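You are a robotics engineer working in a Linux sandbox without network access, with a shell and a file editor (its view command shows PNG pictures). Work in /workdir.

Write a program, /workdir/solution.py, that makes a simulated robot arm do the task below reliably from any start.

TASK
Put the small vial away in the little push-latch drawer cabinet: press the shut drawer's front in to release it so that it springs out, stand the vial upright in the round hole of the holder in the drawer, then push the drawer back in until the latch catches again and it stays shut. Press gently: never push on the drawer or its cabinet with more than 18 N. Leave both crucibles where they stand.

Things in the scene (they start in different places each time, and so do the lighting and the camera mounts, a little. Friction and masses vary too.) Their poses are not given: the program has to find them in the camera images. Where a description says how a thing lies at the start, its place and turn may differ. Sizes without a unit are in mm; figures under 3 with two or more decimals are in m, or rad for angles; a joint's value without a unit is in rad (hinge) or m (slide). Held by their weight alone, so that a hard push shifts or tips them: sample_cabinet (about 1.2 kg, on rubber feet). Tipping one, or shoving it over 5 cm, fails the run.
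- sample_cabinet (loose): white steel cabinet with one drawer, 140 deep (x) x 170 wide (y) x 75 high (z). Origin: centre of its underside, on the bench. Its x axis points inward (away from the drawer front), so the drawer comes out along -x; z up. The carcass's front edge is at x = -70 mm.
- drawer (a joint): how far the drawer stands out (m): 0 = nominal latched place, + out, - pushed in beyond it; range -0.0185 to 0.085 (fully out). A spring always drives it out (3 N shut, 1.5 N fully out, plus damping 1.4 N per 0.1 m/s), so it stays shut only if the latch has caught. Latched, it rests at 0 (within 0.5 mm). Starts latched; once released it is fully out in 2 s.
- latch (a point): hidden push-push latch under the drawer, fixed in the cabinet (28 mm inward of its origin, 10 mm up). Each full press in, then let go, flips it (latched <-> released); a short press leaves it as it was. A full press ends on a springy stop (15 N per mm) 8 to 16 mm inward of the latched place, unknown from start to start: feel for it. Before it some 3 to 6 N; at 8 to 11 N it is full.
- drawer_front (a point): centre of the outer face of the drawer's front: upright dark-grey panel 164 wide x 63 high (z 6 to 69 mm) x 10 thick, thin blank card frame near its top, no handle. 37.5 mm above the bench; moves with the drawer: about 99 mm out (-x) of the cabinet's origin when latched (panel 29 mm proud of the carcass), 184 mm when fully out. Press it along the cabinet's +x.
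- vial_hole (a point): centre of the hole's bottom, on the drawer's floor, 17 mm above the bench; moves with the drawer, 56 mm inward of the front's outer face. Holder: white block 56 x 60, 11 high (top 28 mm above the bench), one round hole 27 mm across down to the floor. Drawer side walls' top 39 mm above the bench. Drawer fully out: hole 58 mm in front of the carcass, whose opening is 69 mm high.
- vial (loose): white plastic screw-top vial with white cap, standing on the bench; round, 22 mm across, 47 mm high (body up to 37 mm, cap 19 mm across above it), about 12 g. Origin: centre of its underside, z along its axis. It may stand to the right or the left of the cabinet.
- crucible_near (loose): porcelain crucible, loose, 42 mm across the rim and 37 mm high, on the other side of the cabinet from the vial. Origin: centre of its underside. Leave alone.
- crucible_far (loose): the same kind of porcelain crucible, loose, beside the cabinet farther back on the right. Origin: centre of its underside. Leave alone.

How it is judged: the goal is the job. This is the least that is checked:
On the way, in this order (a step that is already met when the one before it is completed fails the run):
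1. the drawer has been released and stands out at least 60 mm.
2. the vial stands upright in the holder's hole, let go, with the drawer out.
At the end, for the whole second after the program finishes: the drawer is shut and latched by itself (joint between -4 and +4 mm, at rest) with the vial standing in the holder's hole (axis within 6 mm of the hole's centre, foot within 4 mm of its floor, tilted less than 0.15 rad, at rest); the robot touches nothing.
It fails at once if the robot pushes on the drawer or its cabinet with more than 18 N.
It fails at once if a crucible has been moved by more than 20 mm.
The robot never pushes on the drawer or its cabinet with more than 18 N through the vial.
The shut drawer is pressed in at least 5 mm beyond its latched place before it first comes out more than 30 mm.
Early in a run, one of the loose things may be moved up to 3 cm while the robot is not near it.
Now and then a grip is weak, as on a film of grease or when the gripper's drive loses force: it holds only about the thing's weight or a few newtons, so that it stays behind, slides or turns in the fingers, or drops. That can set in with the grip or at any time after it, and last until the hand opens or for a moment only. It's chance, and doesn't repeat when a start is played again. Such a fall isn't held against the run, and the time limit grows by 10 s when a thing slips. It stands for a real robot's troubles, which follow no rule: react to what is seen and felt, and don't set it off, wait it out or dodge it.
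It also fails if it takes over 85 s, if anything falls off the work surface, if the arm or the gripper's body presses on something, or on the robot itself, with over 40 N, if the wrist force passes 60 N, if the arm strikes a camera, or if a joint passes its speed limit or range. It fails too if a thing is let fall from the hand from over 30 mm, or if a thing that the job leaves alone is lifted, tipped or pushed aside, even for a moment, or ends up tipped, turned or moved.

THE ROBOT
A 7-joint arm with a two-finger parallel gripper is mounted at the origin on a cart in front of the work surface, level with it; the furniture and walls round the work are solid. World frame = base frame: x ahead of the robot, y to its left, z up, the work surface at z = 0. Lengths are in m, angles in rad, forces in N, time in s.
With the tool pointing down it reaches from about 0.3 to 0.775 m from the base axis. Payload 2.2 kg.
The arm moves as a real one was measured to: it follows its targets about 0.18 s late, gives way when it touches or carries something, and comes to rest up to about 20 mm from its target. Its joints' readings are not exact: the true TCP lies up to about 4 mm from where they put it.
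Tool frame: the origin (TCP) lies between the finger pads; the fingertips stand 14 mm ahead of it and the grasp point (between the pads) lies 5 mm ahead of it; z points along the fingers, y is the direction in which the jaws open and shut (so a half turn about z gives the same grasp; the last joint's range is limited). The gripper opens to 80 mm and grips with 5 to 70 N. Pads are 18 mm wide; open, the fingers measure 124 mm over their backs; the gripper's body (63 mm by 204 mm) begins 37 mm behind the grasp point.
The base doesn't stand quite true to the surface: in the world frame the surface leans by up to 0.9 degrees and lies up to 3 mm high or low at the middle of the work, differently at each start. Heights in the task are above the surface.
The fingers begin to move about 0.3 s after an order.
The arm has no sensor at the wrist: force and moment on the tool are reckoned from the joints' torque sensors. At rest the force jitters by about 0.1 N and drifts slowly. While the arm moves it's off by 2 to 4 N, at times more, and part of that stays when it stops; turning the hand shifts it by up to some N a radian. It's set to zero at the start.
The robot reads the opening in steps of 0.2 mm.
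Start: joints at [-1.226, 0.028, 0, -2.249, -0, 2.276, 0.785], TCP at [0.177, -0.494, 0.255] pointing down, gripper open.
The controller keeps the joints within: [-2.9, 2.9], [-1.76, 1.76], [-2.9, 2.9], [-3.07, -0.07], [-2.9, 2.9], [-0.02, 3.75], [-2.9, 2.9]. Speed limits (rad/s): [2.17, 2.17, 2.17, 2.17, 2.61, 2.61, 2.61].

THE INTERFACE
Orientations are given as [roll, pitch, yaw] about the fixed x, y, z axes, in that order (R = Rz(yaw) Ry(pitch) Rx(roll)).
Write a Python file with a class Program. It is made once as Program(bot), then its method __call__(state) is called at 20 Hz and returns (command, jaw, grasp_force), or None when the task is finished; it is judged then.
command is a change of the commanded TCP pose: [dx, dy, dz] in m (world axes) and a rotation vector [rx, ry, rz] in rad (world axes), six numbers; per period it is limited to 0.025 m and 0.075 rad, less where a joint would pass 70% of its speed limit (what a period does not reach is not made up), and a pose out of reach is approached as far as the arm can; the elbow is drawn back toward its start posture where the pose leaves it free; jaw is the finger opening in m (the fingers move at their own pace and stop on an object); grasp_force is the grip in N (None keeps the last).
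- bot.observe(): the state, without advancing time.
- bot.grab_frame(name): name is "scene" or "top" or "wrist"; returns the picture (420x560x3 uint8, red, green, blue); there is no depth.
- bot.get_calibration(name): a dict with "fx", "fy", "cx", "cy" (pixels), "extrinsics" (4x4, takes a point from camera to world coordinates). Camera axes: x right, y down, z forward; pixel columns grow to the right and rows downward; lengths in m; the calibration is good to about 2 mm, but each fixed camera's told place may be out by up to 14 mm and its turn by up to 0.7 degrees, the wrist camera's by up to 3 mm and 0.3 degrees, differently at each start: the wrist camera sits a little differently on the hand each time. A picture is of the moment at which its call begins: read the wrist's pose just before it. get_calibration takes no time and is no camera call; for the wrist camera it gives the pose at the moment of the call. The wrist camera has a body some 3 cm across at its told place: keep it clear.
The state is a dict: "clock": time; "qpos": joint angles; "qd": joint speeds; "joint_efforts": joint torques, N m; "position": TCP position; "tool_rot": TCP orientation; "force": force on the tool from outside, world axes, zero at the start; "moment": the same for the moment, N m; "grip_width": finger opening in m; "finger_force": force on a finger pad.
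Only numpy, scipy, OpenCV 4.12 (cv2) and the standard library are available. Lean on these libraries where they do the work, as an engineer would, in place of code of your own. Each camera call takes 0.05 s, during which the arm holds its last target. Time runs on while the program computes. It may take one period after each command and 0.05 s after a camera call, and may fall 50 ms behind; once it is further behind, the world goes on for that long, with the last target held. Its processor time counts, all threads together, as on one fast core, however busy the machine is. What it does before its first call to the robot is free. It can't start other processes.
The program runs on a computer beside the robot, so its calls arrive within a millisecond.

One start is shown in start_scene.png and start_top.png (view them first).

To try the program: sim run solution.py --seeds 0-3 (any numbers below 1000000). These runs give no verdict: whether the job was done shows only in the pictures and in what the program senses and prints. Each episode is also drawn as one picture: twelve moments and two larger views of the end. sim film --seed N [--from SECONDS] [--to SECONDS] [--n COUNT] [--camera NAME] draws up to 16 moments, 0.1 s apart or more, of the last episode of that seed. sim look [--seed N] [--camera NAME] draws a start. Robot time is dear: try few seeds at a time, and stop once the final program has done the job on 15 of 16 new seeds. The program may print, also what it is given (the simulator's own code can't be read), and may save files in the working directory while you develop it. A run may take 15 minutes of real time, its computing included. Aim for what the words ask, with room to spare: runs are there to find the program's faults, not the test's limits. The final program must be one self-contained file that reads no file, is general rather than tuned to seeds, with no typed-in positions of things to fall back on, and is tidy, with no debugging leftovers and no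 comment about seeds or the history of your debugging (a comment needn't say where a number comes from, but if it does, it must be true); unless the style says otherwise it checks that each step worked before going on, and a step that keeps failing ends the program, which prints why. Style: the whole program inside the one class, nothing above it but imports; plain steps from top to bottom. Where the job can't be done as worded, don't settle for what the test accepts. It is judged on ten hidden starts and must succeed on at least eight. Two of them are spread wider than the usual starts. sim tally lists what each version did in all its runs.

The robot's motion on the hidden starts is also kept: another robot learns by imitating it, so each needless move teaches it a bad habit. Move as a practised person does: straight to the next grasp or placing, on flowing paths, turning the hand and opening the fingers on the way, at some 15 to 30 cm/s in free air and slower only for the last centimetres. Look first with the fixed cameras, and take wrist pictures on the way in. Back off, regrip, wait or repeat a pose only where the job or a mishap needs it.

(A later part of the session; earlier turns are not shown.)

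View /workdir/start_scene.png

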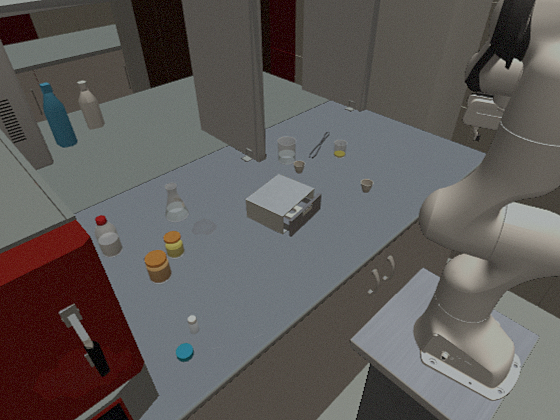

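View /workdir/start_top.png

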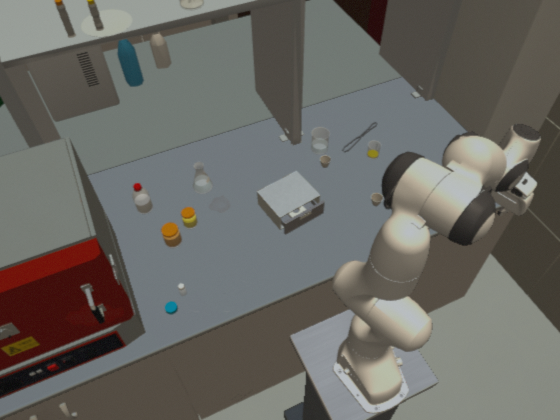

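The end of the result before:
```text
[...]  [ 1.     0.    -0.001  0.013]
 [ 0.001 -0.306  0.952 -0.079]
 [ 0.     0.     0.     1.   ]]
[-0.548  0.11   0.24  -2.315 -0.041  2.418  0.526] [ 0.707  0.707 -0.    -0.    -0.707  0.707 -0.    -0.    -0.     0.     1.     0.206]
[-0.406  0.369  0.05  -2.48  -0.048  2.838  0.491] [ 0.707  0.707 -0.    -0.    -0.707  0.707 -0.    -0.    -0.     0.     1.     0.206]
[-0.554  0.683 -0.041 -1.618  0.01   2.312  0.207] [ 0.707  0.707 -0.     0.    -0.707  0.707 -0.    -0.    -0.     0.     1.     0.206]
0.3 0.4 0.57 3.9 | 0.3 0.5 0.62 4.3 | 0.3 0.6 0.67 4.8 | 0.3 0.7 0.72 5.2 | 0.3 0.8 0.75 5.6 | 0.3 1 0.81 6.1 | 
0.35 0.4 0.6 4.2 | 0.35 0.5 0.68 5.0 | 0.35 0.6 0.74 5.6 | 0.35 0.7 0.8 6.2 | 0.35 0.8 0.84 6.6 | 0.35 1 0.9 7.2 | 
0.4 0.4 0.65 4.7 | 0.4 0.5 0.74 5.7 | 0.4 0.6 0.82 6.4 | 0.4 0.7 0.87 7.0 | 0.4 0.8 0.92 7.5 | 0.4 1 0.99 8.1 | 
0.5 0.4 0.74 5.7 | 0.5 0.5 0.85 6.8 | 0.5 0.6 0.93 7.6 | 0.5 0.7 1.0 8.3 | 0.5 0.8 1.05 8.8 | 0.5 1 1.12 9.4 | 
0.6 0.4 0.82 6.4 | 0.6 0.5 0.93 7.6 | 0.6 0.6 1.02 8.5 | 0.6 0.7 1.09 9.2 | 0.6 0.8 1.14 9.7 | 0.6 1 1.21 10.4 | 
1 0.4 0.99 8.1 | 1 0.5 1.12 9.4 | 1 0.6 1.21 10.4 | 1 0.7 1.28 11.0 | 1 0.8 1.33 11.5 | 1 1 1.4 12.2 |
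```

```bash
cd /workdir; cat > dev/a.py <<'E'
import cv2, pickle
import numpy as np
from scipy.optimize import least_squares
from scipy.ndimage import map_coordinates
from scipy.spatial.transform import Rotation
np.set_printoptions(precision=4,suppress=True,linewidth=200)
class Program:
    DT=0.05
    def __init__(self, bot):
        cv2.setNumThreads(1)
        self.bot=bot; self.steps=self.job(); self.log=[]; self.pics=[]; self.tag=''
    def __call__(self,state):
        self.state=state
        r=next(self.steps,None)
        if r is None: pickle.dump((self.log,self.pics),open('/workdir/dev/a_%d.pkl'%(self.pics[0][2]['extrinsics'][0,3]*-1e5),'wb'))
        return r
    def rot(self,pose): return Rotation.from_euler('xyz',[np.pi,-pose[4],pose[3]])
    def tick(self, free=np.ones(3)):
        st=self.state
        err=np.r_[self.lag[1,:3]-st['position'],(self.rot(self.lag[1])*Rotation.from_euler('xyz',st['tool_rot']).inv()).as_rotvec()]
        if self.stiff is not None: err[:3]-=self.stiff*(self.stiff@err[:3])
        self.trim=np.clip(self.trim+4*self.DT*err,-np.repeat([.025,.08],3),np.repeat([.025,.08],3))
        fix=self.trim+1.0*err
        dp=self.ref[:3]+fix[:3]-self.sent_p
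        dr=(Rotation.from_rotvec(fix[3:])*self.rot(self.ref)*self.sent_r.inv()).as_rotvec()
        dp*=min(1,.024/(np.linalg.norm(dp)+1e-9)); dr*=min(1,.072/(np.linalg.norm(dr)+1e-9))
        self.sent_p+=dp; self.sent_r=Rotation.from_rotvec(dr)*self.sent_r
        self.log.append((st,self.ref.copy(),self.lag[1].copy(),self.sent_p.copy(),self.tag))
        yield np.r_[dp,dr],self.jaw,12.
        for _ in range(max(1,round((self.state['clock']-st['clock'])/self.DT))):
            self.lag[0]+=.35*(self.ref-self.lag[0]); self.lag[1]+=.35*(self.lag[0]-self.lag[1])
    def size(self,d): return max(np.linalg.norm(d[:3]),.22*np.linalg.norm(d[3:]))
    def move(self,goal,speed=.28,blend=0.,end=0.):
        goal=np.array(goal,float)
        while True:
            d=goal-self.ref; n=self.size(d)
            if n<=max(blend,2e-4): break
            want=d/n*min(speed,np.sqrt(end**2+2*.5*n),n/self.DT)
            dv=want-self.vel; self.vel+=dv*min(1,1.2*self.DT/(self.size(dv)+1e-9))
            self.ref+=self.vel*self.DT
            yield from self.tick()
    def hold(self,T):
        self.vel[:]=0
        for _ in range(round(T/self.DT)): yield from self.tick()
    def look(self,name):
        st=self.bot.observe(); c=self.bot.get_calibration(name); im=self.bot.grab_frame(name)
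        self.pics.append((name,st,c,im,self.tag))
        K=np.array([[c['fx'],0,c['cx']],[0,c['fy'],c['cy']],[0,0,1]])
        return dict(P=K@np.linalg.inv(c['extrinsics'])[:3],grey=im.min(2).astype('f4'),eye=c['extrinsics'][:3,3])
    def plan(self,v,z,x0,y0,w,h,res):
        H=v['P']@np.array([[res,0,x0],[0,res,y0],[0,0,z],[0,0,1]])
        return cv2.warpPerspective(v['grey'],H,(int(w/res),int(h/res)),flags=cv2.INTER_LINEAR|cv2.WARP_INVERSE_MAP)
    def cab(self,v):
        res=.004; o=self.plan(v,.075,.3,-.45,.6,.9,res); ok=o>0; b=np.median(o[ok])
        o=np.clip((o/b-1.12)/.1,-1,1)*ok
        best=(-1e9,)
        g=np.mgrid[-33:34,-33:34]*res
        for a in np.arange(-.8,.8,.05):
            x=g[1]*np.cos(a)+g[0]*np.sin(a); y=-g[1]*np.sin(a)+g[0]*np.cos(a)
            m=np.maximum(abs(x)-.07,abs(y)-.085); k=(m<0)*1.-((m>0)&(m<.016))*2.
            s=cv2.filter2D(o.astype('f4'),-1,k.astype('f4'),borderType=cv2.BORDER_CONSTANT); _,mx,_,l=cv2.minMaxLoc(s)
            if mx>best[0]: best=(mx,.3+l[0]*res,-.45+l[1]*res,a)
        print(best); return np.array(best[1:])
    def at(self,x,y,z,tilt=0):
        c=self.c; return [c[0]+x*np.cos(c[2])-y*np.sin(c[2]),c[1]+x*np.sin(c[2])+y*np.cos(c[2]),z,c[2],tilt]
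    def press(self):
        u=np.array([np.cos(self.c[2]),np.sin(self.c[2]),0]); f0=self.state['force']@u
        self.stiff=u; self.tag='press'
        for i in range(100):
            self.vel=np.r_[u*.025,0,0]; self.ref+=self.vel*self.DT
            yield from self.tick()
            if f0-self.state['force']@u>10.5: break
        self.tag='hold'
        yield from self.hold(.3)
    def job(self):
        st=self.state
        self.ref=np.r_[st['position'],st['tool_rot'][2],0]; self.vel=np.zeros(5); self.lag=np.array([self.ref]*2); self.trim=np.zeros(6)
        self.sent_p=st['position'].copy(); self.sent_r=Rotation.from_euler('xyz',st['tool_rot']); self.jaw=0; self.stiff=None
        vs=[self.look('scene'),self.look('top')]
        self.c=np.mean([self.cab(v) for v in vs],0)
        T=.26; self.tag='go'
        yield from self.move(self.at(-.14,0,.16,T),blend=.02,end=.1); self.look('wrist')
        yield from self.move(self.at(-.14,0,.10,T),blend=.02,end=.1,speed=.2); self.look('wrist')
        yield from self.move(self.at(-.145,0,.046,T),blend=.015,end=.05,speed=.15); self.look('wrist')
        yield from self.move(self.at(-.125,0,.046,T),blend=.002,end=.03,speed=.05)
        yield from self.press(); self.look('wrist'); self.tag='back'
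        yield from self.move(self.at(-.135,0,.05,T),blend=.01,end=.1,speed=.12); self.stiff=None
        yield from self.move(self.at(-.15,0,.14,T),blend=.02,end=.2);self.look('wrist'); self.jaw=.05; self.tag='vial'
        V=[.438,.458] if self.c[2]>0.1 else [.598,-.391]; Y=-1.2 if V[1]>0 else 0
        yield from self.move([V[0]*.5+self.c[0]*.5-.07,V[1]*.5+self.c[1]*.5,.14,Y/2,.1],blend=.1,end=.3);self.look('wrist')
        yield from self.move(V+[.13,Y,0],blend=.02,end=.05); v=self.look('wrist')
        def cap(v):
            o=self.plan(v,.047,V[0]-.05,V[1]-.05,.1,.1,.001); k=np.zeros((31,31),'f4'); cv2.circle(k,(15,15),13,-1,-1);cv2.circle(k,(15,15),9,1,-1)
            l=cv2.minMaxLoc(cv2.filter2D(o,-1,k))[3]; return [V[0]-.05+l[0]*.001,V[1]-.05+l[1]*.001]
        V=cap(v);print(V)
        yield from self.move(V+[.07,Y,0],blend=.01,end=.1,speed=.15); V=cap(self.look('wrist'));print(V)
        yield from self.move(V+[.034,Y,0],speed=.1); self.look('wrist'); self.jaw=0; self.tag='grip'
        yield from self.hold(.8); self.look('wrist'); self.tag='carry'
        yield from self.move(V+[.12,Y,0],blend=.03,end=.2); self.look('wrist')
        yield from self.move(self.at(-.128,0,.12),blend=.02,end=.05); self.look('wrist')
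        yield from self.move(self.at(-.128,0,.08),speed=.1); self.look('wrist')
        yield from self.hold(1); self.look('wrist')
E
sim run dev/a.py --seeds 3; ls dev/*.pkl
cat > dev/v4.py <<'E'
import pickle,cv2,numpy as np,sys
np.set_printoptions(precision=1,suppress=True,linewidth=200)
log,pics=pickle.load(open(sys.argv[1],'rb'))
ims=[cv2.putText(p[3][...,::-1].copy(),'%.2f %s'%(p[1]['clock'],p[4]),(5,20),0,.6,(0,0,255)) for p in pics if p[0]=='wrist']
while len(ims)%4: ims.append(ims[0]*0)
cv2.imwrite('dev/w.png',np.vstack([np.hstack(ims[i:i+4]) for i in range(0,len(ims),4)]))
for i,(st,ref,lag,sent,tag) in enumerate(log):
  if tag in('press','hold') or i%3==0:
    print('%.2f'%st['clock'],tag,st['position']*1e3,'err',(st['position']-lag[:3])*1e3,'off',(sent-ref[:3])*1e3,'rot',np.degrees([st['tool_rot'][0]%(2*np.pi)-np.pi,st['tool_rot'][1]+lag[4],st['tool_rot'][2]-lag[3]]),'F',st['force'],round(st['grip_width']*1e3,1),round(st['finger_force'],1))
E
python3 dev/v4.py dev/a_*.pkl
```

View /workdir/dev/w.png

```text
seed 3: ran (13.17 s, 0.07 s of it while the program computed)
  peaks (forces smoothed over 0.04 s; joint_speed as a share of its limit): {'wrist_N': 19.64, 'joint_speed': 0.63}
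  printed:
    (2599.605712890625, 0.604, -0.134, np.float64(0.05000000000000071))
    (2562.377685546875, 0.604, -0.15400000000000003, np.float64(0.05000000000000071))
    [0.575, -0.388]
    [0.577, -0.388]
seed 3 drawn, picture: /workdir/pics/film_10_3.png
1 run
dev/a_13157.pkl
dev/cap0.pkl
dev/cap1.pkl
dev/cap2.pkl
dev/cap3.pkl
dev/cap4.pkl
dev/cap5.pkl
dev/cap6.pkl
dev/cap7.pkl
dev/ex1.pkl
0.00 go [ 177.  -492.7  253.1] err [0. 0. 0.] off [0. 0. 0.] rot [0.  0.2 0. ] F [0. 0. 0.] 80.6 0.0
0.32 go [ 177.1 -492.6  252.9] err [-3.  -3.7  0.8] off [ 4.2  5.1 -1.1] rot [ 0.   0.3 -0.8] F [-0.4 -0.3  0.5] 80.6 0.0
0.47 go [ 186.9 -486.2  246.8] err [ -4.5 -10.7  -1.6] off [ 8.5 17.2  1.5] rot [ 0.   0.3 -1.6] F [-3.3 -3.3  0.1] 80.6 0.0
0.62 go [ 217.6 -457.9  235.2] err [ 6.5 -5.8 -6.9] off [-3.7 17.5 10. ] rot [-0.1  0.4  0.1] F [-1.8 -4.4 -2.3] 69.7 0.0
0.77 go [ 249.  -416.5  230.2] err [14.   7.2 -4.1] off [-19.    2.6  10.7] rot [-0.3  0.4  0.9] F [ 0.4 -0.7 -4. ] 54.9 0.0
0.92 go [ 260.9 -387.4  230.8] err [0.3 5.9 4.8] off [-9.  -0.8  0.6] rot [-0.2 -0.2  0.1] F [-1.2 -1.7 -3.1] 40.0 0.0
1.07 go [ 274.9 -365.7  222.7] err [-11.8  -3.5   5.1] off [ 8.7  9.1 -3.3] rot [-0.2 -0.5 -0.4] F [-3.  -3.6 -2.7] 24.7 0.0
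1.22 go [ 312.4 -329.1  208.8] err [-0.6  1.7 -0.2] off [1.  4.6 1.2] rot [-0.2 -0.1  0. ] F [-2.6 -3.2 -2.6] 9.8 0.0
1.37 go [ 350.3 -288.   199.2] err [10.9 11.4 -1.2] off [-15.6 -10.3   3. ] rot [0.2 0.1 0.5] F [-0.1  0.1 -1.7] 0.7 0.0
1.52 go [ 364.5 -265.4  193.9] err [-1.4  2.5  2. ] off [-5.8 -5.7 -0.7] rot [ 0.1 -0.1  0.1] F [-1.9 -3.2 -1.7] 0.5 0.0
1.67 go [ 379.5 -245.6  187.7] err [-12.9  -9.1   4.4] off [12.1  9.8 -5.5] rot [-0.5 -0.1 -0.3] F [-5.2 -2.7 -2.4] 0.5 0.0
1.82 go [ 414.  -202.6  176.4] err [-4.1  3.2  1.4] off [ 8.2 -0.9 -4.2] rot [-0.5 -0.1  0.2] F [-1.9 -3.3 -2.4] 0.5 0.0
2.02 go [ 450.9 -156.7  161.9] err [ 6.  17.2 -2.6] off [ -4.5 -24.1   0.9] rot [ 0.6 -0.1  0.9] F [-0.6  0.2 -3.1] 0.5 0.0
2.17 go [ 454.9 -162.2  155. ] err [-1.2 -1.5  4.7] off [ 1.7 -8.8 -7.3] rot [ 0.  -0.   0.2] F [-2.1 -1.5 -1.4] 0.5 0.0
2.37 go [ 454.7 -164.7  127.1] err [ -6.9 -11.1   3.6] off [10.9  7.  -9.9] rot [-0.6 -0.1 -0.5] F [-2.9 -2.1 -1.9] 0.5 0.0
2.52 go [ 458.1 -150.7   98.6] err [-4.1  1.3 -5.1] off [11.5 -3.2  0.5] rot [ 0.2  0.4 -0.1] F [-2.3 -1.2 -2.5] 0.5 0.0
2.67 go [ 463.7 -144.9   79.3] err [ 2.3  6.6 -3.4] off [  4.9 -12.3   1.6] rot [0.5 0.1 0. ] F [-3.3  0.1 -2. ] 0.5 0.0
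2.87 go [ 460.6 -155.    61.4] err [-1.1 -3.8  0.2] off [ 7.8 -1.3 -2.1] rot [ 0.  -0.2 -0.5] F [-1.5 -1.6 -0.4] 0.5 0.0
3.02 go [ 460.4 -155.4   51.2] err [-5.1 -4.4 -2.3] off [14.4  2.4  1.4] rot [ 0.3  0.3 -0.2] F [-2.3 -2.5 -2.4] 0.5 0.0
3.17 press [ 472.5 -149.5   49.1] err [ 1.2  1.2 -0.3] off [10.5 -2.7  0.2] rot [ 0.  -0.1  1. ] F [-2.3 -2.5 -2.3] 0.5 0.0
3.22 press [ 477.  -147.9   49.6] err [3.8 2.7 1. ] off [10.6 -4.5 -1.3] rot [-0.1 -0.3  1.2] F [-1.7 -2.3 -2. ] 0.5 0.0
3.27 press [ 480.7 -147.    49.9] err [5.5 3.5 2.1] off [10.7 -5.9 -2.8] rot [-0.2 -0.4  1.2] F [-2.3 -2.2 -2.4] 0.5 0.0
3.32 press [ 483.1 -147.    50. ] err [6.2 3.3 2.6] off [10.7 -6.3 -3.9] rot [-0.3 -0.5  0.9] F [-3.1 -1.8 -2.1] 0.5 0.0
3.37 press [ 484.6 -148.1   49.6] err [6.  2.2 2.7] off [10.6 -5.6 -4.4] rot [-0.3 -0.6  0.6] F [-3.2 -1.1 -2.7] 0.5 0.0
3.42 press [ 485.6 -149.8   48.9] err [5.6 0.4 2.2] off [10.6 -3.9 -4.4] rot [-0.4 -0.6  0.3] F [-3.5 -1.5 -2.1] 0.5 0.0
3.47 press [ 486.4 -151.6   47.8] err [ 4.9 -1.5  1.3] off [10.4 -1.7 -3.8] rot [-0.4 -0.5  0.1] F [-3.  -1.2 -1.9] 0.5 0.0
3.52 press [ 487.2 -153.1   46.5] err [ 4.3 -3.   0.2] off [10.3  0.5 -2.7] rot [-0.4 -0.4  0. ] F [-2.6 -1.5 -1.7] 0.5 0.0
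3.57 press [ 488.1 -153.8   45.3] err [ 3.9 -3.8 -0.9] off [10.3  2.1 -1.4] rot [-0.3 -0.3  0. ] F [-3.1 -1.3 -1.5] 0.5 0.0
3.62 press [ 489.2 -153.7   44.3] err [ 3.6 -3.8 -1.8] off [10.2  2.8 -0.2] rot [-0.2 -0.1  0.1] F [-3.4 -1.6 -2.2] 0.5 0.0
3.67 press [ 490.4 -153.    43.9] err [ 3.5 -3.1 -2.2] off [10.2  2.8  0.7] rot [-0.1 -0.1  0.2] F [-4.1 -2.4 -2.5] 0.5 0.0
3.72 press [ 491.6 -151.9   43.9] err [ 3.4 -2.1 -2.2] off [10.2  2.3  1.1] rot [-0.  -0.1  0.2] F [-6.6 -4.4 -2.8] 0.5 1.4
3.77 press [ 491.9 -151.7   43.8] err [ 2.4 -2.  -2.2] off [10.2  2.5  1.6] rot [-0.  -0.   0.1] F [-7.1 -4.2 -2.3] 0.5 1.6
3.82 press [ 491.9 -151.8   43.8] err [ 1.2 -2.1 -2.3] off [10.2  3.   2.1] rot [-0.1  0.  -0. ] F [-7.7 -3.6 -1.4] 0.5 1.7
3.87 press [ 492.2 -151.7   43.8] err [ 0.2 -2.1 -2.3] off [10.2  3.4  2.5] rot [-0.1  0.  -0.1] F [-8.1 -3.6 -1.8] 0.5 1.8
3.92 press [ 492.7 -151.6   43.9] err [-0.6 -2.1 -2.1] off [10.2  3.7  2.8] rot [-0.2  0.1 -0.1] F [-7.8 -3.8 -2.8] 0.5 1.8
3.97 press [ 493.2 -151.6   44. ] err [-1.3 -2.1 -2. ] off [10.2  4.1  3.1] rot [-0.1  0.1 -0.1] F [-7.6 -3.8 -3.8] 0.5 1.8
4.02 press [ 493.7 -151.5   44.2] err [-2.1 -2.1 -1.8] off [10.1  4.5  3.3] rot [-0.1  0.2 -0.1] F [-7.3 -4.  -4.7] 0.5 1.8
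4.07 press [ 494.1 -151.5   44.3] err [-2.9 -2.1 -1.7] off [10.1  4.8  3.5] rot [-0.   0.2 -0. ] F [-7.9 -4.  -4.8] 0.5 1.8
4.12 press [ 494.6 -151.4   44.4] err [-3.6 -2.1 -1.6] off [10.1  5.1  3.7] rot [ 0.   0.3 -0. ] F [-8.  -4.  -4.8] 0.5 1.8
4.17 press [ 495.2 -151.2   44.6] err [-4.3 -1.9 -1.4] off [10.1  5.3  3.8] rot [ 0.   0.3 -0. ] F [-7.9 -3.8 -5.2] 0.5 1.8
4.22 press [ 495.9 -150.9   44.8] err [-4.8 -1.7 -1.2] off [10.1  5.4  3.8] rot [ 0.1  0.3 -0. ] F [-8.  -3.8 -5. ] 0.5 1.9
4.27 press [ 496.7 -150.6   45. ] err [-5.3 -1.5 -1. ] off [10.1  5.3  3.8] rot [ 0.1  0.2 -0. ] F [-8.  -3.9 -5. ] 0.5 1.9
4.32 press [ 497.6 -150.3   45.2] err [-5.6 -1.3 -0.8] off [10.1  5.3  3.8] rot [ 0.   0.2 -0. ] F [-9.2 -4.5 -5.4] 0.5 2.4
4.37 press [ 498.2 -150.3   45.1] err [-6.3 -1.3 -0.9] off [10.1  5.5  4.1] rot [ 0.   0.2 -0.1] F [-9.8 -4.4 -4.3] 0.5 2.4
4.42 press [ 498.9 -150.3   45.1] err [-6.8 -1.3 -0.9] off [10.1  5.7  4.3] rot [-0.   0.1 -0.1] F [-10.3  -4.4  -4.2] 0.5 2.5
4.47 press [ 499.7 -150.2   45.1] err [-7.3 -1.3 -0.9] off [10.1  5.9  4.4] rot [-0.   0.1 -0.1] F [-10.5  -4.6  -4. ] 0.5 2.6
4.52 press [ 500.5 -150.2   45.1] err [-7.7 -1.4 -0.9] off [10.1  6.1  4.6] rot [-0.   0.2 -0.1] F [-10.7  -4.7  -3.8] 0.5 2.6
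4.57 press [ 501.4 -150.1   45.2] err [-8.1 -1.4 -0.8] off [10.   6.3  4.7] rot [-0.   0.2 -0.1] F [-11.4  -4.9  -3.7] 0.5 3.2
4.62 hold [ 501.7 -150.2   45.1] err [-9.  -1.5 -0.9] off [10.   6.5  5. ] rot [ 0.   0.3 -0.1] F [-13.5  -4.2  -1.2] 0.5 4.2
4.67 hold [ 501.8 -150.2   45. ] err [-10.   -1.6  -1. ] off [10.   6.8  5.2] rot [ 0.1  0.3 -0.1] F [-14.5  -3.9  -0.5] 0.5 4.6
4.72 hold [ 501.9 -150.2   45.1] err [-10.8  -1.6  -0.9] off [10.   7.   5.4] rot [ 0.1  0.4 -0.1] F [-15.2  -4.   -0.2] 0.5 4.9
4.77 hold [ 502.  -150.2   45.1] err [-11.5  -1.6  -0.9] off [10.   7.2  5.6] rot [ 0.1  0.4 -0.1] F [-15.5  -4.1  -0.2] 0.5 5.0
4.82 hold [ 502.  -150.1   45.1] err [-12.   -1.6  -0.9] off [10.   7.4  5.7] rot [ 0.1  0.4 -0.1] F [-15.6  -4.2  -0.2] 0.5 5.0
4.87 hold [ 502.  -150.1   45.1] err [-12.3  -1.6  -0.9] off [10.   7.6  5.9] rot [ 0.1  0.4 -0.1] F [-15.7  -4.4  -0.3] 0.5 5.1
5.02 back [ 502.1 -150.1   45.1] err [-12.1  -1.6  -1. ] off [10.   7.9  6.3] rot [ 0.   0.4 -0.1] F [-16.   -4.9  -0.7] 0.5 5.2
5.17 back [ 501.8 -150.2   45. ] err [-6.4 -1.4 -1.6] off [9.9 8.6 7.8] rot [ 0.1  0.4 -0.1] F [-13.4  -3.8  -0.2] 0.5 4.1
5.32 back [ 500.  -149.6   45.1] err [ 4.4 -0.2 -2.6] off [ 4.7  8.1 10.2] rot [ 0.2 -0.1 -0.3] F [-5.5 -2.8 -2.5] 0.5 1.2
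5.47 back [ 491.  -147.2   46.3] err [10.3  2.9 -6.8] off [-6.8  3.9 17.3] rot [ 0.5 -0.6 -0.5] F [-1.2 -1.1 -3. ] 0.5 0.0
5.62 back [ 476.2 -146.6   61.6] err [  7.7   4.2 -10.6] off [-9.3  0.1 27.2] rot [ 0.8 -0.9 -0.8] F [-0.8 -0.4 -6.4] 0.5 0.0
5.82 vial [ 464.7 -156.4  120.2] err [ 4.6 -3.9  9.8] off [-9.7  8.6  6.1] rot [ 0.1 -0.6  0.1] F [ 0.1 -1.5 -1.8] 0.5 0.0
5.97 vial [ 458.7 -159.   155.4] err [-2.6  1.3 21.1] off [ -2.6   4.5 -16.6] rot [-1.2 -0.4  1.2] F [-1.8 -0.6 -2.1] 0.5 0.0
6.17 vial [ 459.6 -169.   156.1] err [-14.9  15.3   5.4] off [ 15.9 -15.9  -8. ] rot [-0.7 -0.5  0.8] F [-3.1  3.  -0.3] 11.3 0.0
6.32 vial [ 478.2 -199.9  151.7] err [-11.4  10.   -0.9] off [ 21.3 -19.1  -1.5] rot [-0.  -0.1  0.4] F [-2.9  2.4 -2.6] 26.1 0.0
6.47 vial [ 511.1 -247.5  155.6] err [ 2.8 -6.2  5.5] off [ 8.1 -2.3 -9.8] rot [ 0.2 -0.2  0.1] F [-0.9  0.  -0.3] 41.1 0.0
6.62 vial [ 530.6 -283.1  148.2] err [ 1.8 -7.7  2.2] off [ 6.9  4.5 -9.3] rot [ 0.2 -0.4 -0.1] F [-1.2  0.5  1.5] 49.5 0.0
6.77 vial [ 543.5 -304.   133.6] err [-6.1  6.3 -7.7] off [ 17.2 -10.5   3.6] rot [0.4 0.2 0.1] F [-3.5  1.4 -1.4] 49.9 0.0
6.92 vial [ 567.6 -333.9  133.5] err [-1.2  8.3 -3.4] off [ 14.5 -18.    2.9] rot [0.4 0.2 0.1] F [-3.6  1.6 -2.8] 49.9 0.0
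7.12 vial [ 591.5 -379.   138.4] err [ 6.5 -7.9  8.6] off [  3.5   0.9 -13.2] rot [-0.1 -0.3 -1.2] F [-1.3 -3.4  0. ] 49.9 0.0
7.27 vial [ 589.3 -384.3  116.8] err [ 1.9 -3.  -0.9] off [ 5.7 -0.3 -5.8] rot [ 0.3  0.4 -1. ] F [-2.2 -2.6 -0.3] 49.9 0.0
7.42 vial [ 585.9 -379.1   88. ] err [  1.8   6.4 -12.3] off [  5.1 -12.1  11.3] rot [ 0.7  0.7 -0.1] F [-2.8 -0.4 -2.4] 49.9 0.0
7.62 vial [ 581.8 -386.9   74.2] err [ 2.5  0.5 -4.5] off [ 2.5 -7.8  8.3] rot [-0.3 -0.1 -0.2] F [-1.4 -0.5 -2.5] 49.9 0.0
7.77 vial [ 577.5 -391.3   71.7] err [-0.4 -3.5  7.6] off [ 5.1 -2.2 -6.2] rot [-0.5  0.3 -0.2] F [-1.2 -1.  -0.7] 49.9 0.0
7.92 grip [ 575.6 -387.4   54.7] err [-1.7  0.5  4.8] off [ 7.3 -5.6 -7.7] rot [-0.1  0.6  0. ] F [-1.2 -1.9 -0.2] 49.9 0.0
8.12 grip [ 574.2 -382.2   22.3] err [ -2.9   5.8 -16.5] off [  9.9 -13.8  20.6] rot [0.  0.2 0.2] F [-2.7 -1.1 -2.2] 49.9 0.0
8.27 grip [ 577.4 -387.8   26.8] err [ 0.4  0.2 -9. ] off [ 7.6 -9.9 21.3] rot [-0.5 -0.3  0.1] F [-2.  -0.5 -4.2] 49.9 0.0
8.42 grip [ 582.1 -393.7   45.2] err [ 5.1 -5.7 10.5] off [ 0.4 -1.3 -0.8] rot [-0.8 -0.6 -0.1] F [-1.6 -2.5 -2.6] 39.3 0.0
8.57 grip [ 580.4 -390.7   46. ] err [ 3.4 -2.7 11.7] off [-0.4 -1.8 -9.7] rot [-0.1 -0.2 -0. ] F [-3.2  1.8 13.1] 24.3 8.8
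8.72 grip [ 581.1 -389.1   46. ] err [ 4.1 -1.1 11.8] off [ -3.7  -2.8 -16.8] rot [-0.1 -0.1  0.1] F [-4.2  0.4 13.6] 19.3 18.4
8.92 carry [ 580.8 -389.2   45.9] err [ 3.8 -1.2  9.6] off [ -5.7  -2.  -21.1] rot [-0.  -0.2  0. ] F [-3.5  1.4 16.3] 19.3 18.7
9.07 carry [ 580.5 -389.2   46.3] err [ 3.5 -1.2 -2.6] off [ -7.6  -1.3 -10.5] rot [-0.  -0.2  0. ] F [-0.4 -0.4  5.4] 19.1 17.3
9.27 carry [ 575.2 -389.2   56.2] err [ -1.2  -2.6 -26.7] off [-3.1  1.2 25.7] rot [-0.1  0.2  0. ] F [-3.3 -1.2 -5.4] 18.2 38.7
9.42 carry [ 575.5 -387.3   93.7] err [  2.8  -9.2 -12.8] off [-7.5 11.8 24.1] rot [-0.1  0.2 -0.1] F [-1.8 -2.9 -5.3] 18.2 38.7
9.57 carry [ 573.6 -366.8  144.6] err [ 9.8 -9.9 23.4] off [-19.3  19.  -19.3] rot [-0.2 -0.4  0.4] F [ 1.1 -4.   1.1] 18.2 38.7
9.72 carry [ 553.8 -319.8  142.5] err [ 3.1  6.1 16. ] off [-16.3   2.9 -25.7] rot [0.4 0.2 1.4] F [-1.  -2.2  2.7] 18.2 38.7
9.87 carry [ 528.6 -275.2   99.9] err [ -6.8  14.9 -27.2] off [ -4.  -14.1  25.3] rot [0.9 0.7 0.6] F [-2.8  0.2 -5. ] 18.2 38.7
10.02 carry [ 515.2 -252.4   96.5] err [ -4.3   0.1 -29.3] off [-2.6 -3.2 47.6] rot [0.8 0.7 0.1] F [-2.7 -0.5 -5.6] 18.2 38.7
10.17 carry [ 514.  -228.2  140.6] err [  9.9 -12.1  16.7] off [-19.6  14.3   2.9] rot [-0.4 -1.   0. ] F [-0.3 -4.3  0.3] 18.2 38.7
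10.37 carry [ 482.9 -159.2  144.2] err [-5.7 20.6 23.6] off [ -5.8 -22.4 -22.2] rot [0.  0.2 0.4] F [-3.7  0.7 -0.5] 18.2 38.7
10.52 carry [ 464.2 -145.   109.3] err [-18.4  20.7  -4.3] off [ 16.4 -37.2   2.9] rot [0.5 0.4 0.1] F [-5.3  3.3 -1.6] 18.2 38.7
10.67 carry [ 469.9 -169.4   91.2] err [ -9.5 -11.3 -11.1] off [15.6 -4.9 16.4] rot [ 0.1 -0.1 -1.7] F [-3.  -1.7 -4.2] 18.2 38.7
10.87 carry [ 484.7 -163.7   91.6] err [  7.6 -10.9   3.7] off [-2.5  4.8  2.9] rot [-0.3 -0.7 -0.1] F [-1.4 -3.3 -0.9] 18.2 38.7
11.02 carry [ 483.2 -139.3   86.1] err [ 6.6 11.9  3.1] off [ -6.6 -21.2   0.9] rot [0.2 0.2 1.7] F [ 0.3  0.5 -1.8] 18.2 38.7
11.17 carry [ 471.5 -145.    79.5] err [-4.8  5.7 -1.5] off [  5.6 -21.2   5.8] rot [0.2 0.8 0.2] F [-2.1  1.4 -2.9] 18.2 38.7
11.32 carry [ 468.8 -164.2   80.7] err [ -7.4 -13.7   0.3] off [12.4  3.1  4.3] rot [-0.4 -0.  -1.8] F [-3.2 -2.1 -4.2] 18.2 38.7
11.47 carry [ 473.8 -157.5   82.2] err [-2.4 -7.1  2.1] off [10.2  3.3  1.5] rot [-0.3 -0.4 -0.7] F [-3.3 -2.6 -4.5] 18.2 38.7
11.62 carry [ 479.  -140.4   81.9] err [ 2.8 10.   1.9] off [  4.  -16.9   0.5] rot [-0.1 -0.4  1.2] F [-2.6 -0.2 -2.8] 18.2 38.7
11.77 carry [ 476.9 -144.5   80.3] err [0.8 5.9 0.3] off [  4.9 -18.2   1.5] rot [-0.2 -0.2  0.8] F [-2.5  0.8 -2.6] 18.2 38.7
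```

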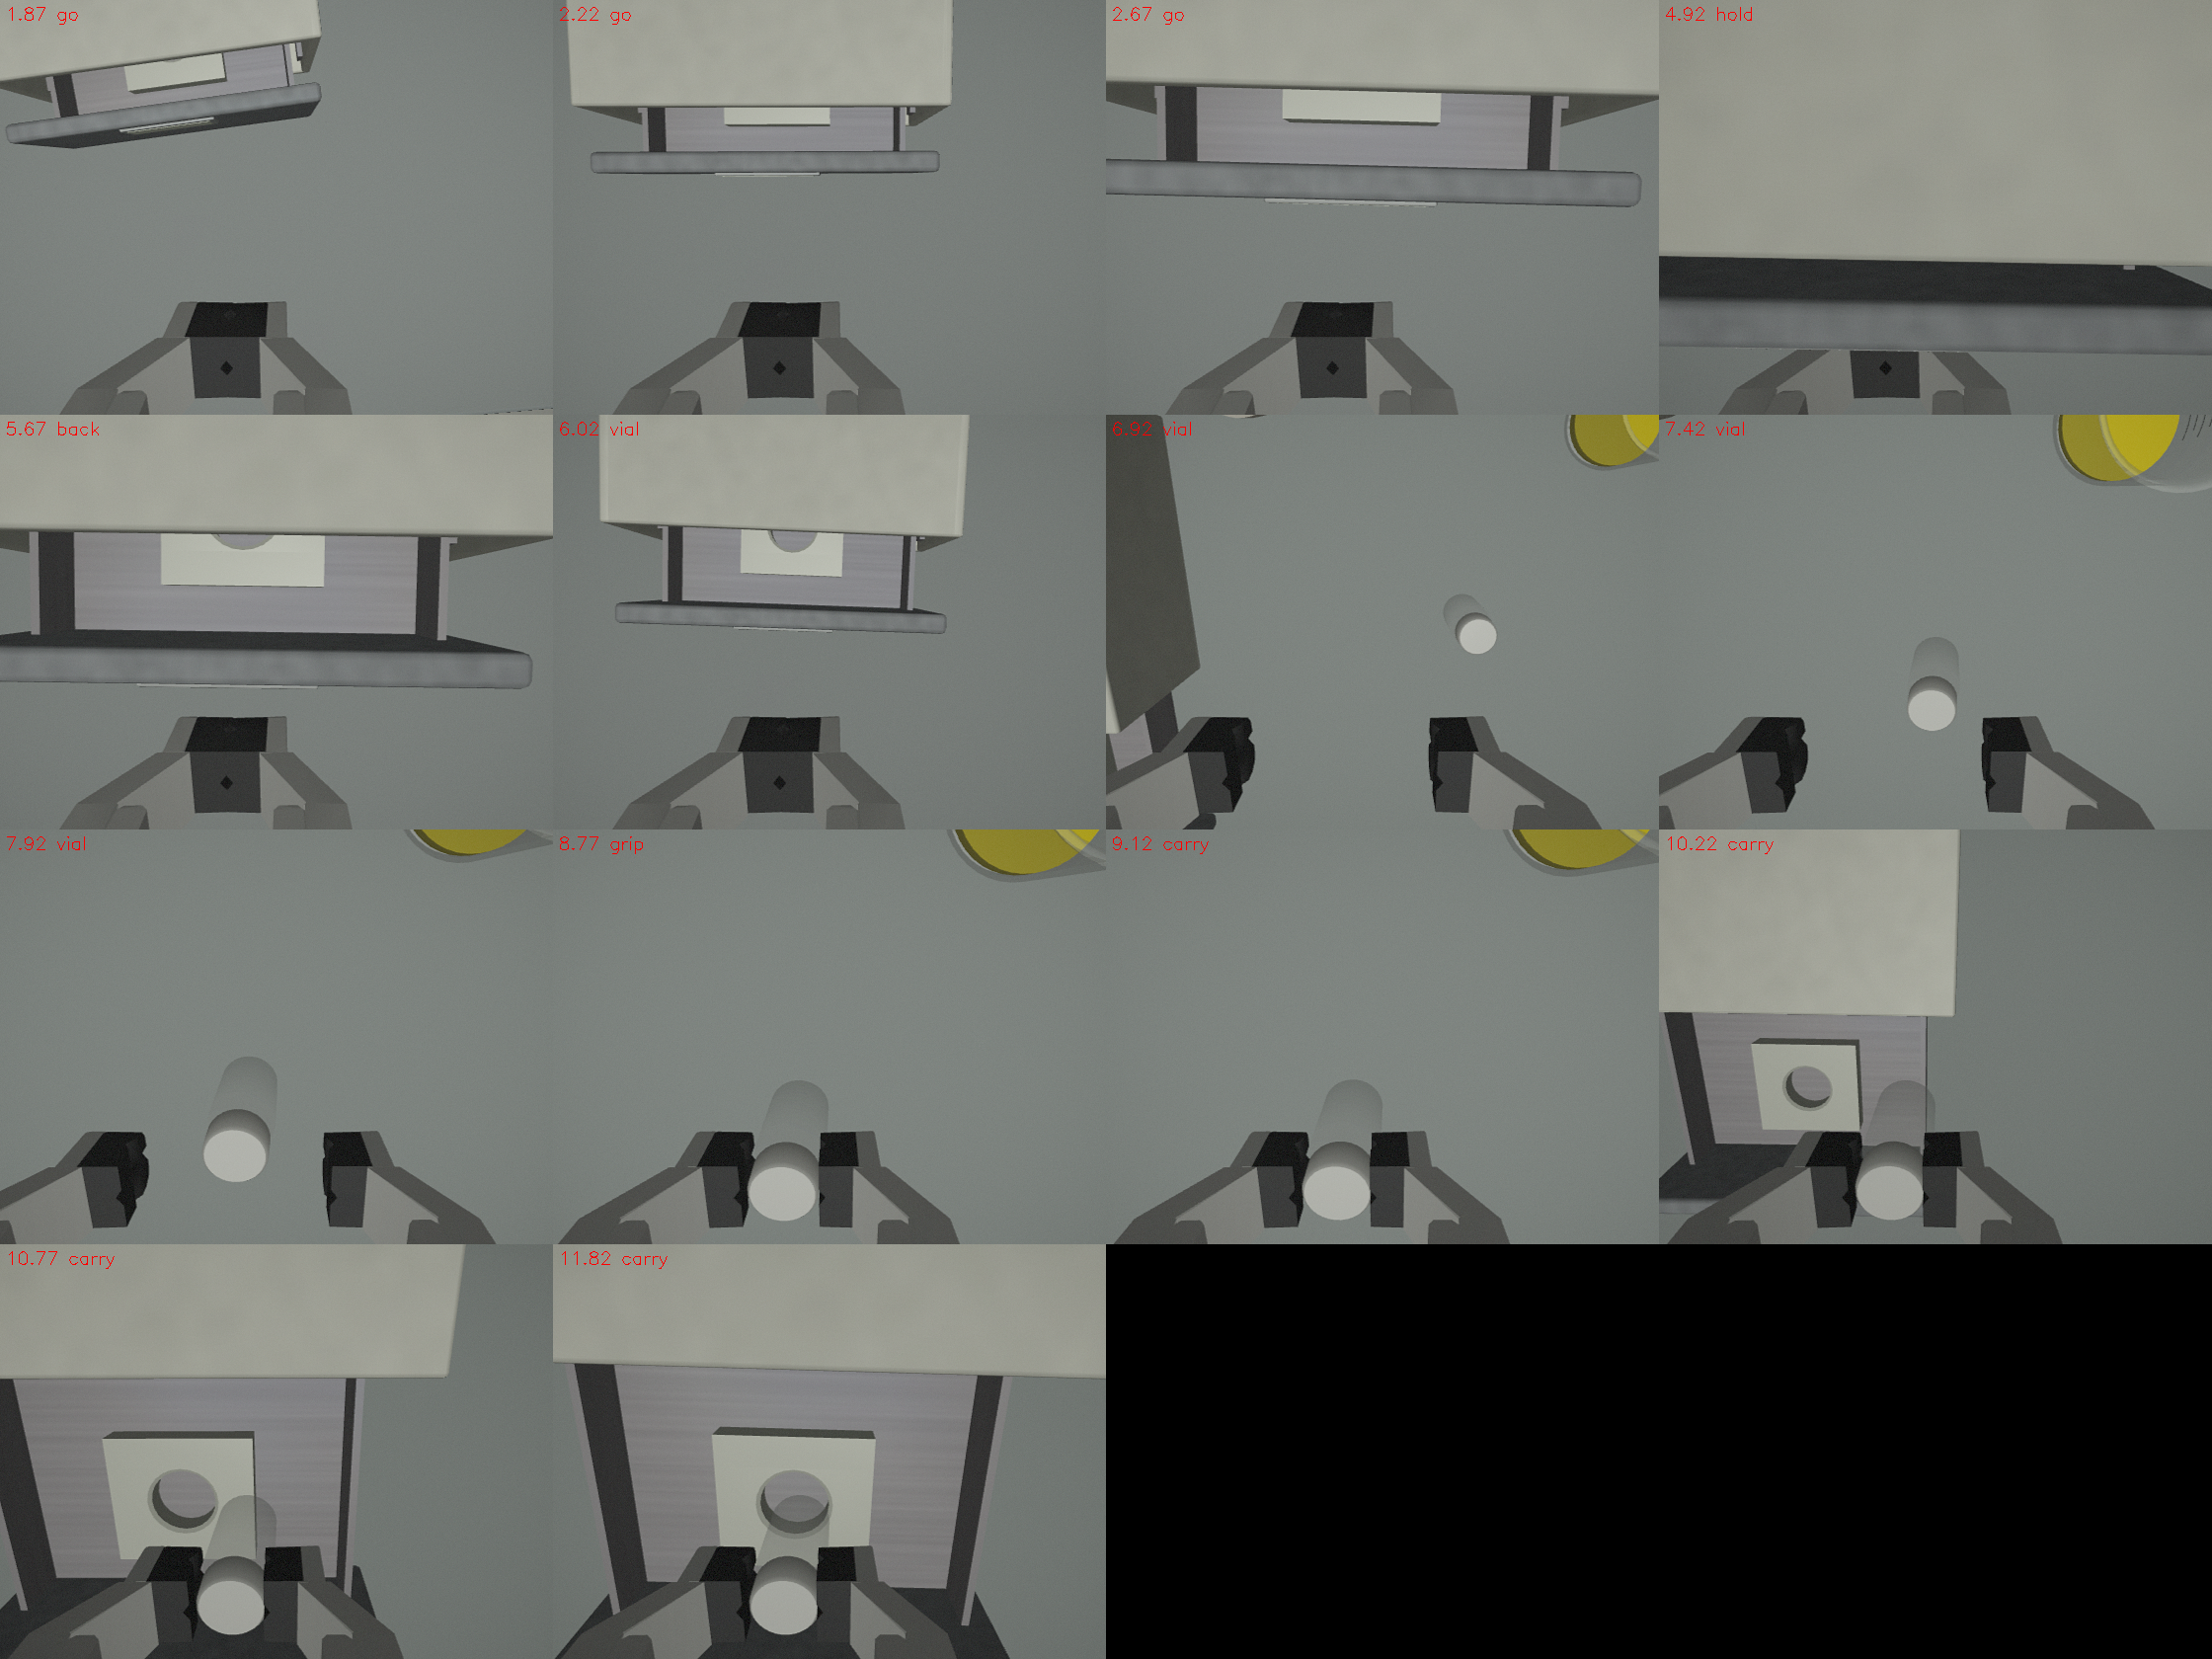

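```bash
cd /workdir; cat > dev/id.py <<'E'
import pickle,numpy as np
from scipy.optimize import least_squares
np.set_printoptions(precision=3,suppress=True,linewidth=200)
la,_=pickle.load(open('dev/a_13157.pkl','rb')); lb,_=pickle.load(open('dev/ex1.pkl','rb'))
def prep(t,u,x): return np.array(t),np.array(u),np.array(x)
A=prep([l[0]['clock'] for l in la],[l[3] for l in la],[l[0]['position'] for l in la])
B=prep([l[0]['clock'] for l in lb],[l[1] for l in lb],[l[0]['position'] for l in lb])
def sim(p,t,u,x0):
    w,z,d,f,r=p; h=.005; T=np.arange(t[0],t[-1]+h,h)
    U=u[np.clip(np.searchsorted(t,T+1e-6)-1,0,None)]; U=np.interp(T-d,T,U)
    x=x0;v=0;X=[];y=x0
    for a in U:
        X.append(x); y+=(a-y)*(1-np.exp(-h/r)); v+=h*(w*w*(y-x)-2*z*w*v); v=np.sign(v)*max(0,abs(v)-h*w*w*f); x+=h*v
    return np.interp(t,T,X)
for ax in range(3):
    def res(p):
        o=[]
        for (t,u,x),m in ((A,A[0]<3.6),(A,(A[0]>9.2)),(B,B[0]>0)):
            o.append((sim(p,t,u[:,ax],x[0,ax])-x[:,ax])[m])
        return np.concatenate(o)*1e3
    r=least_squares(res,[14,.8,.05,.003,.03],bounds=([3,.1,0,0,.002],[60,3,.2,.02,.2]),diff_step=1e-2,x_scale=[10,1,.05,.003,.03]); print(ax,r.x,r.fun.std())
E
python3 dev/id.py
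```

```text
0 [10.51   0.337  0.     0.005  0.131] 4.1883794425250285
1 [9.806 0.551 0.095 0.001 0.002] 2.9564437772919185
2 [10.154  0.611  0.079  0.001  0.037] 3.269924444459023
```

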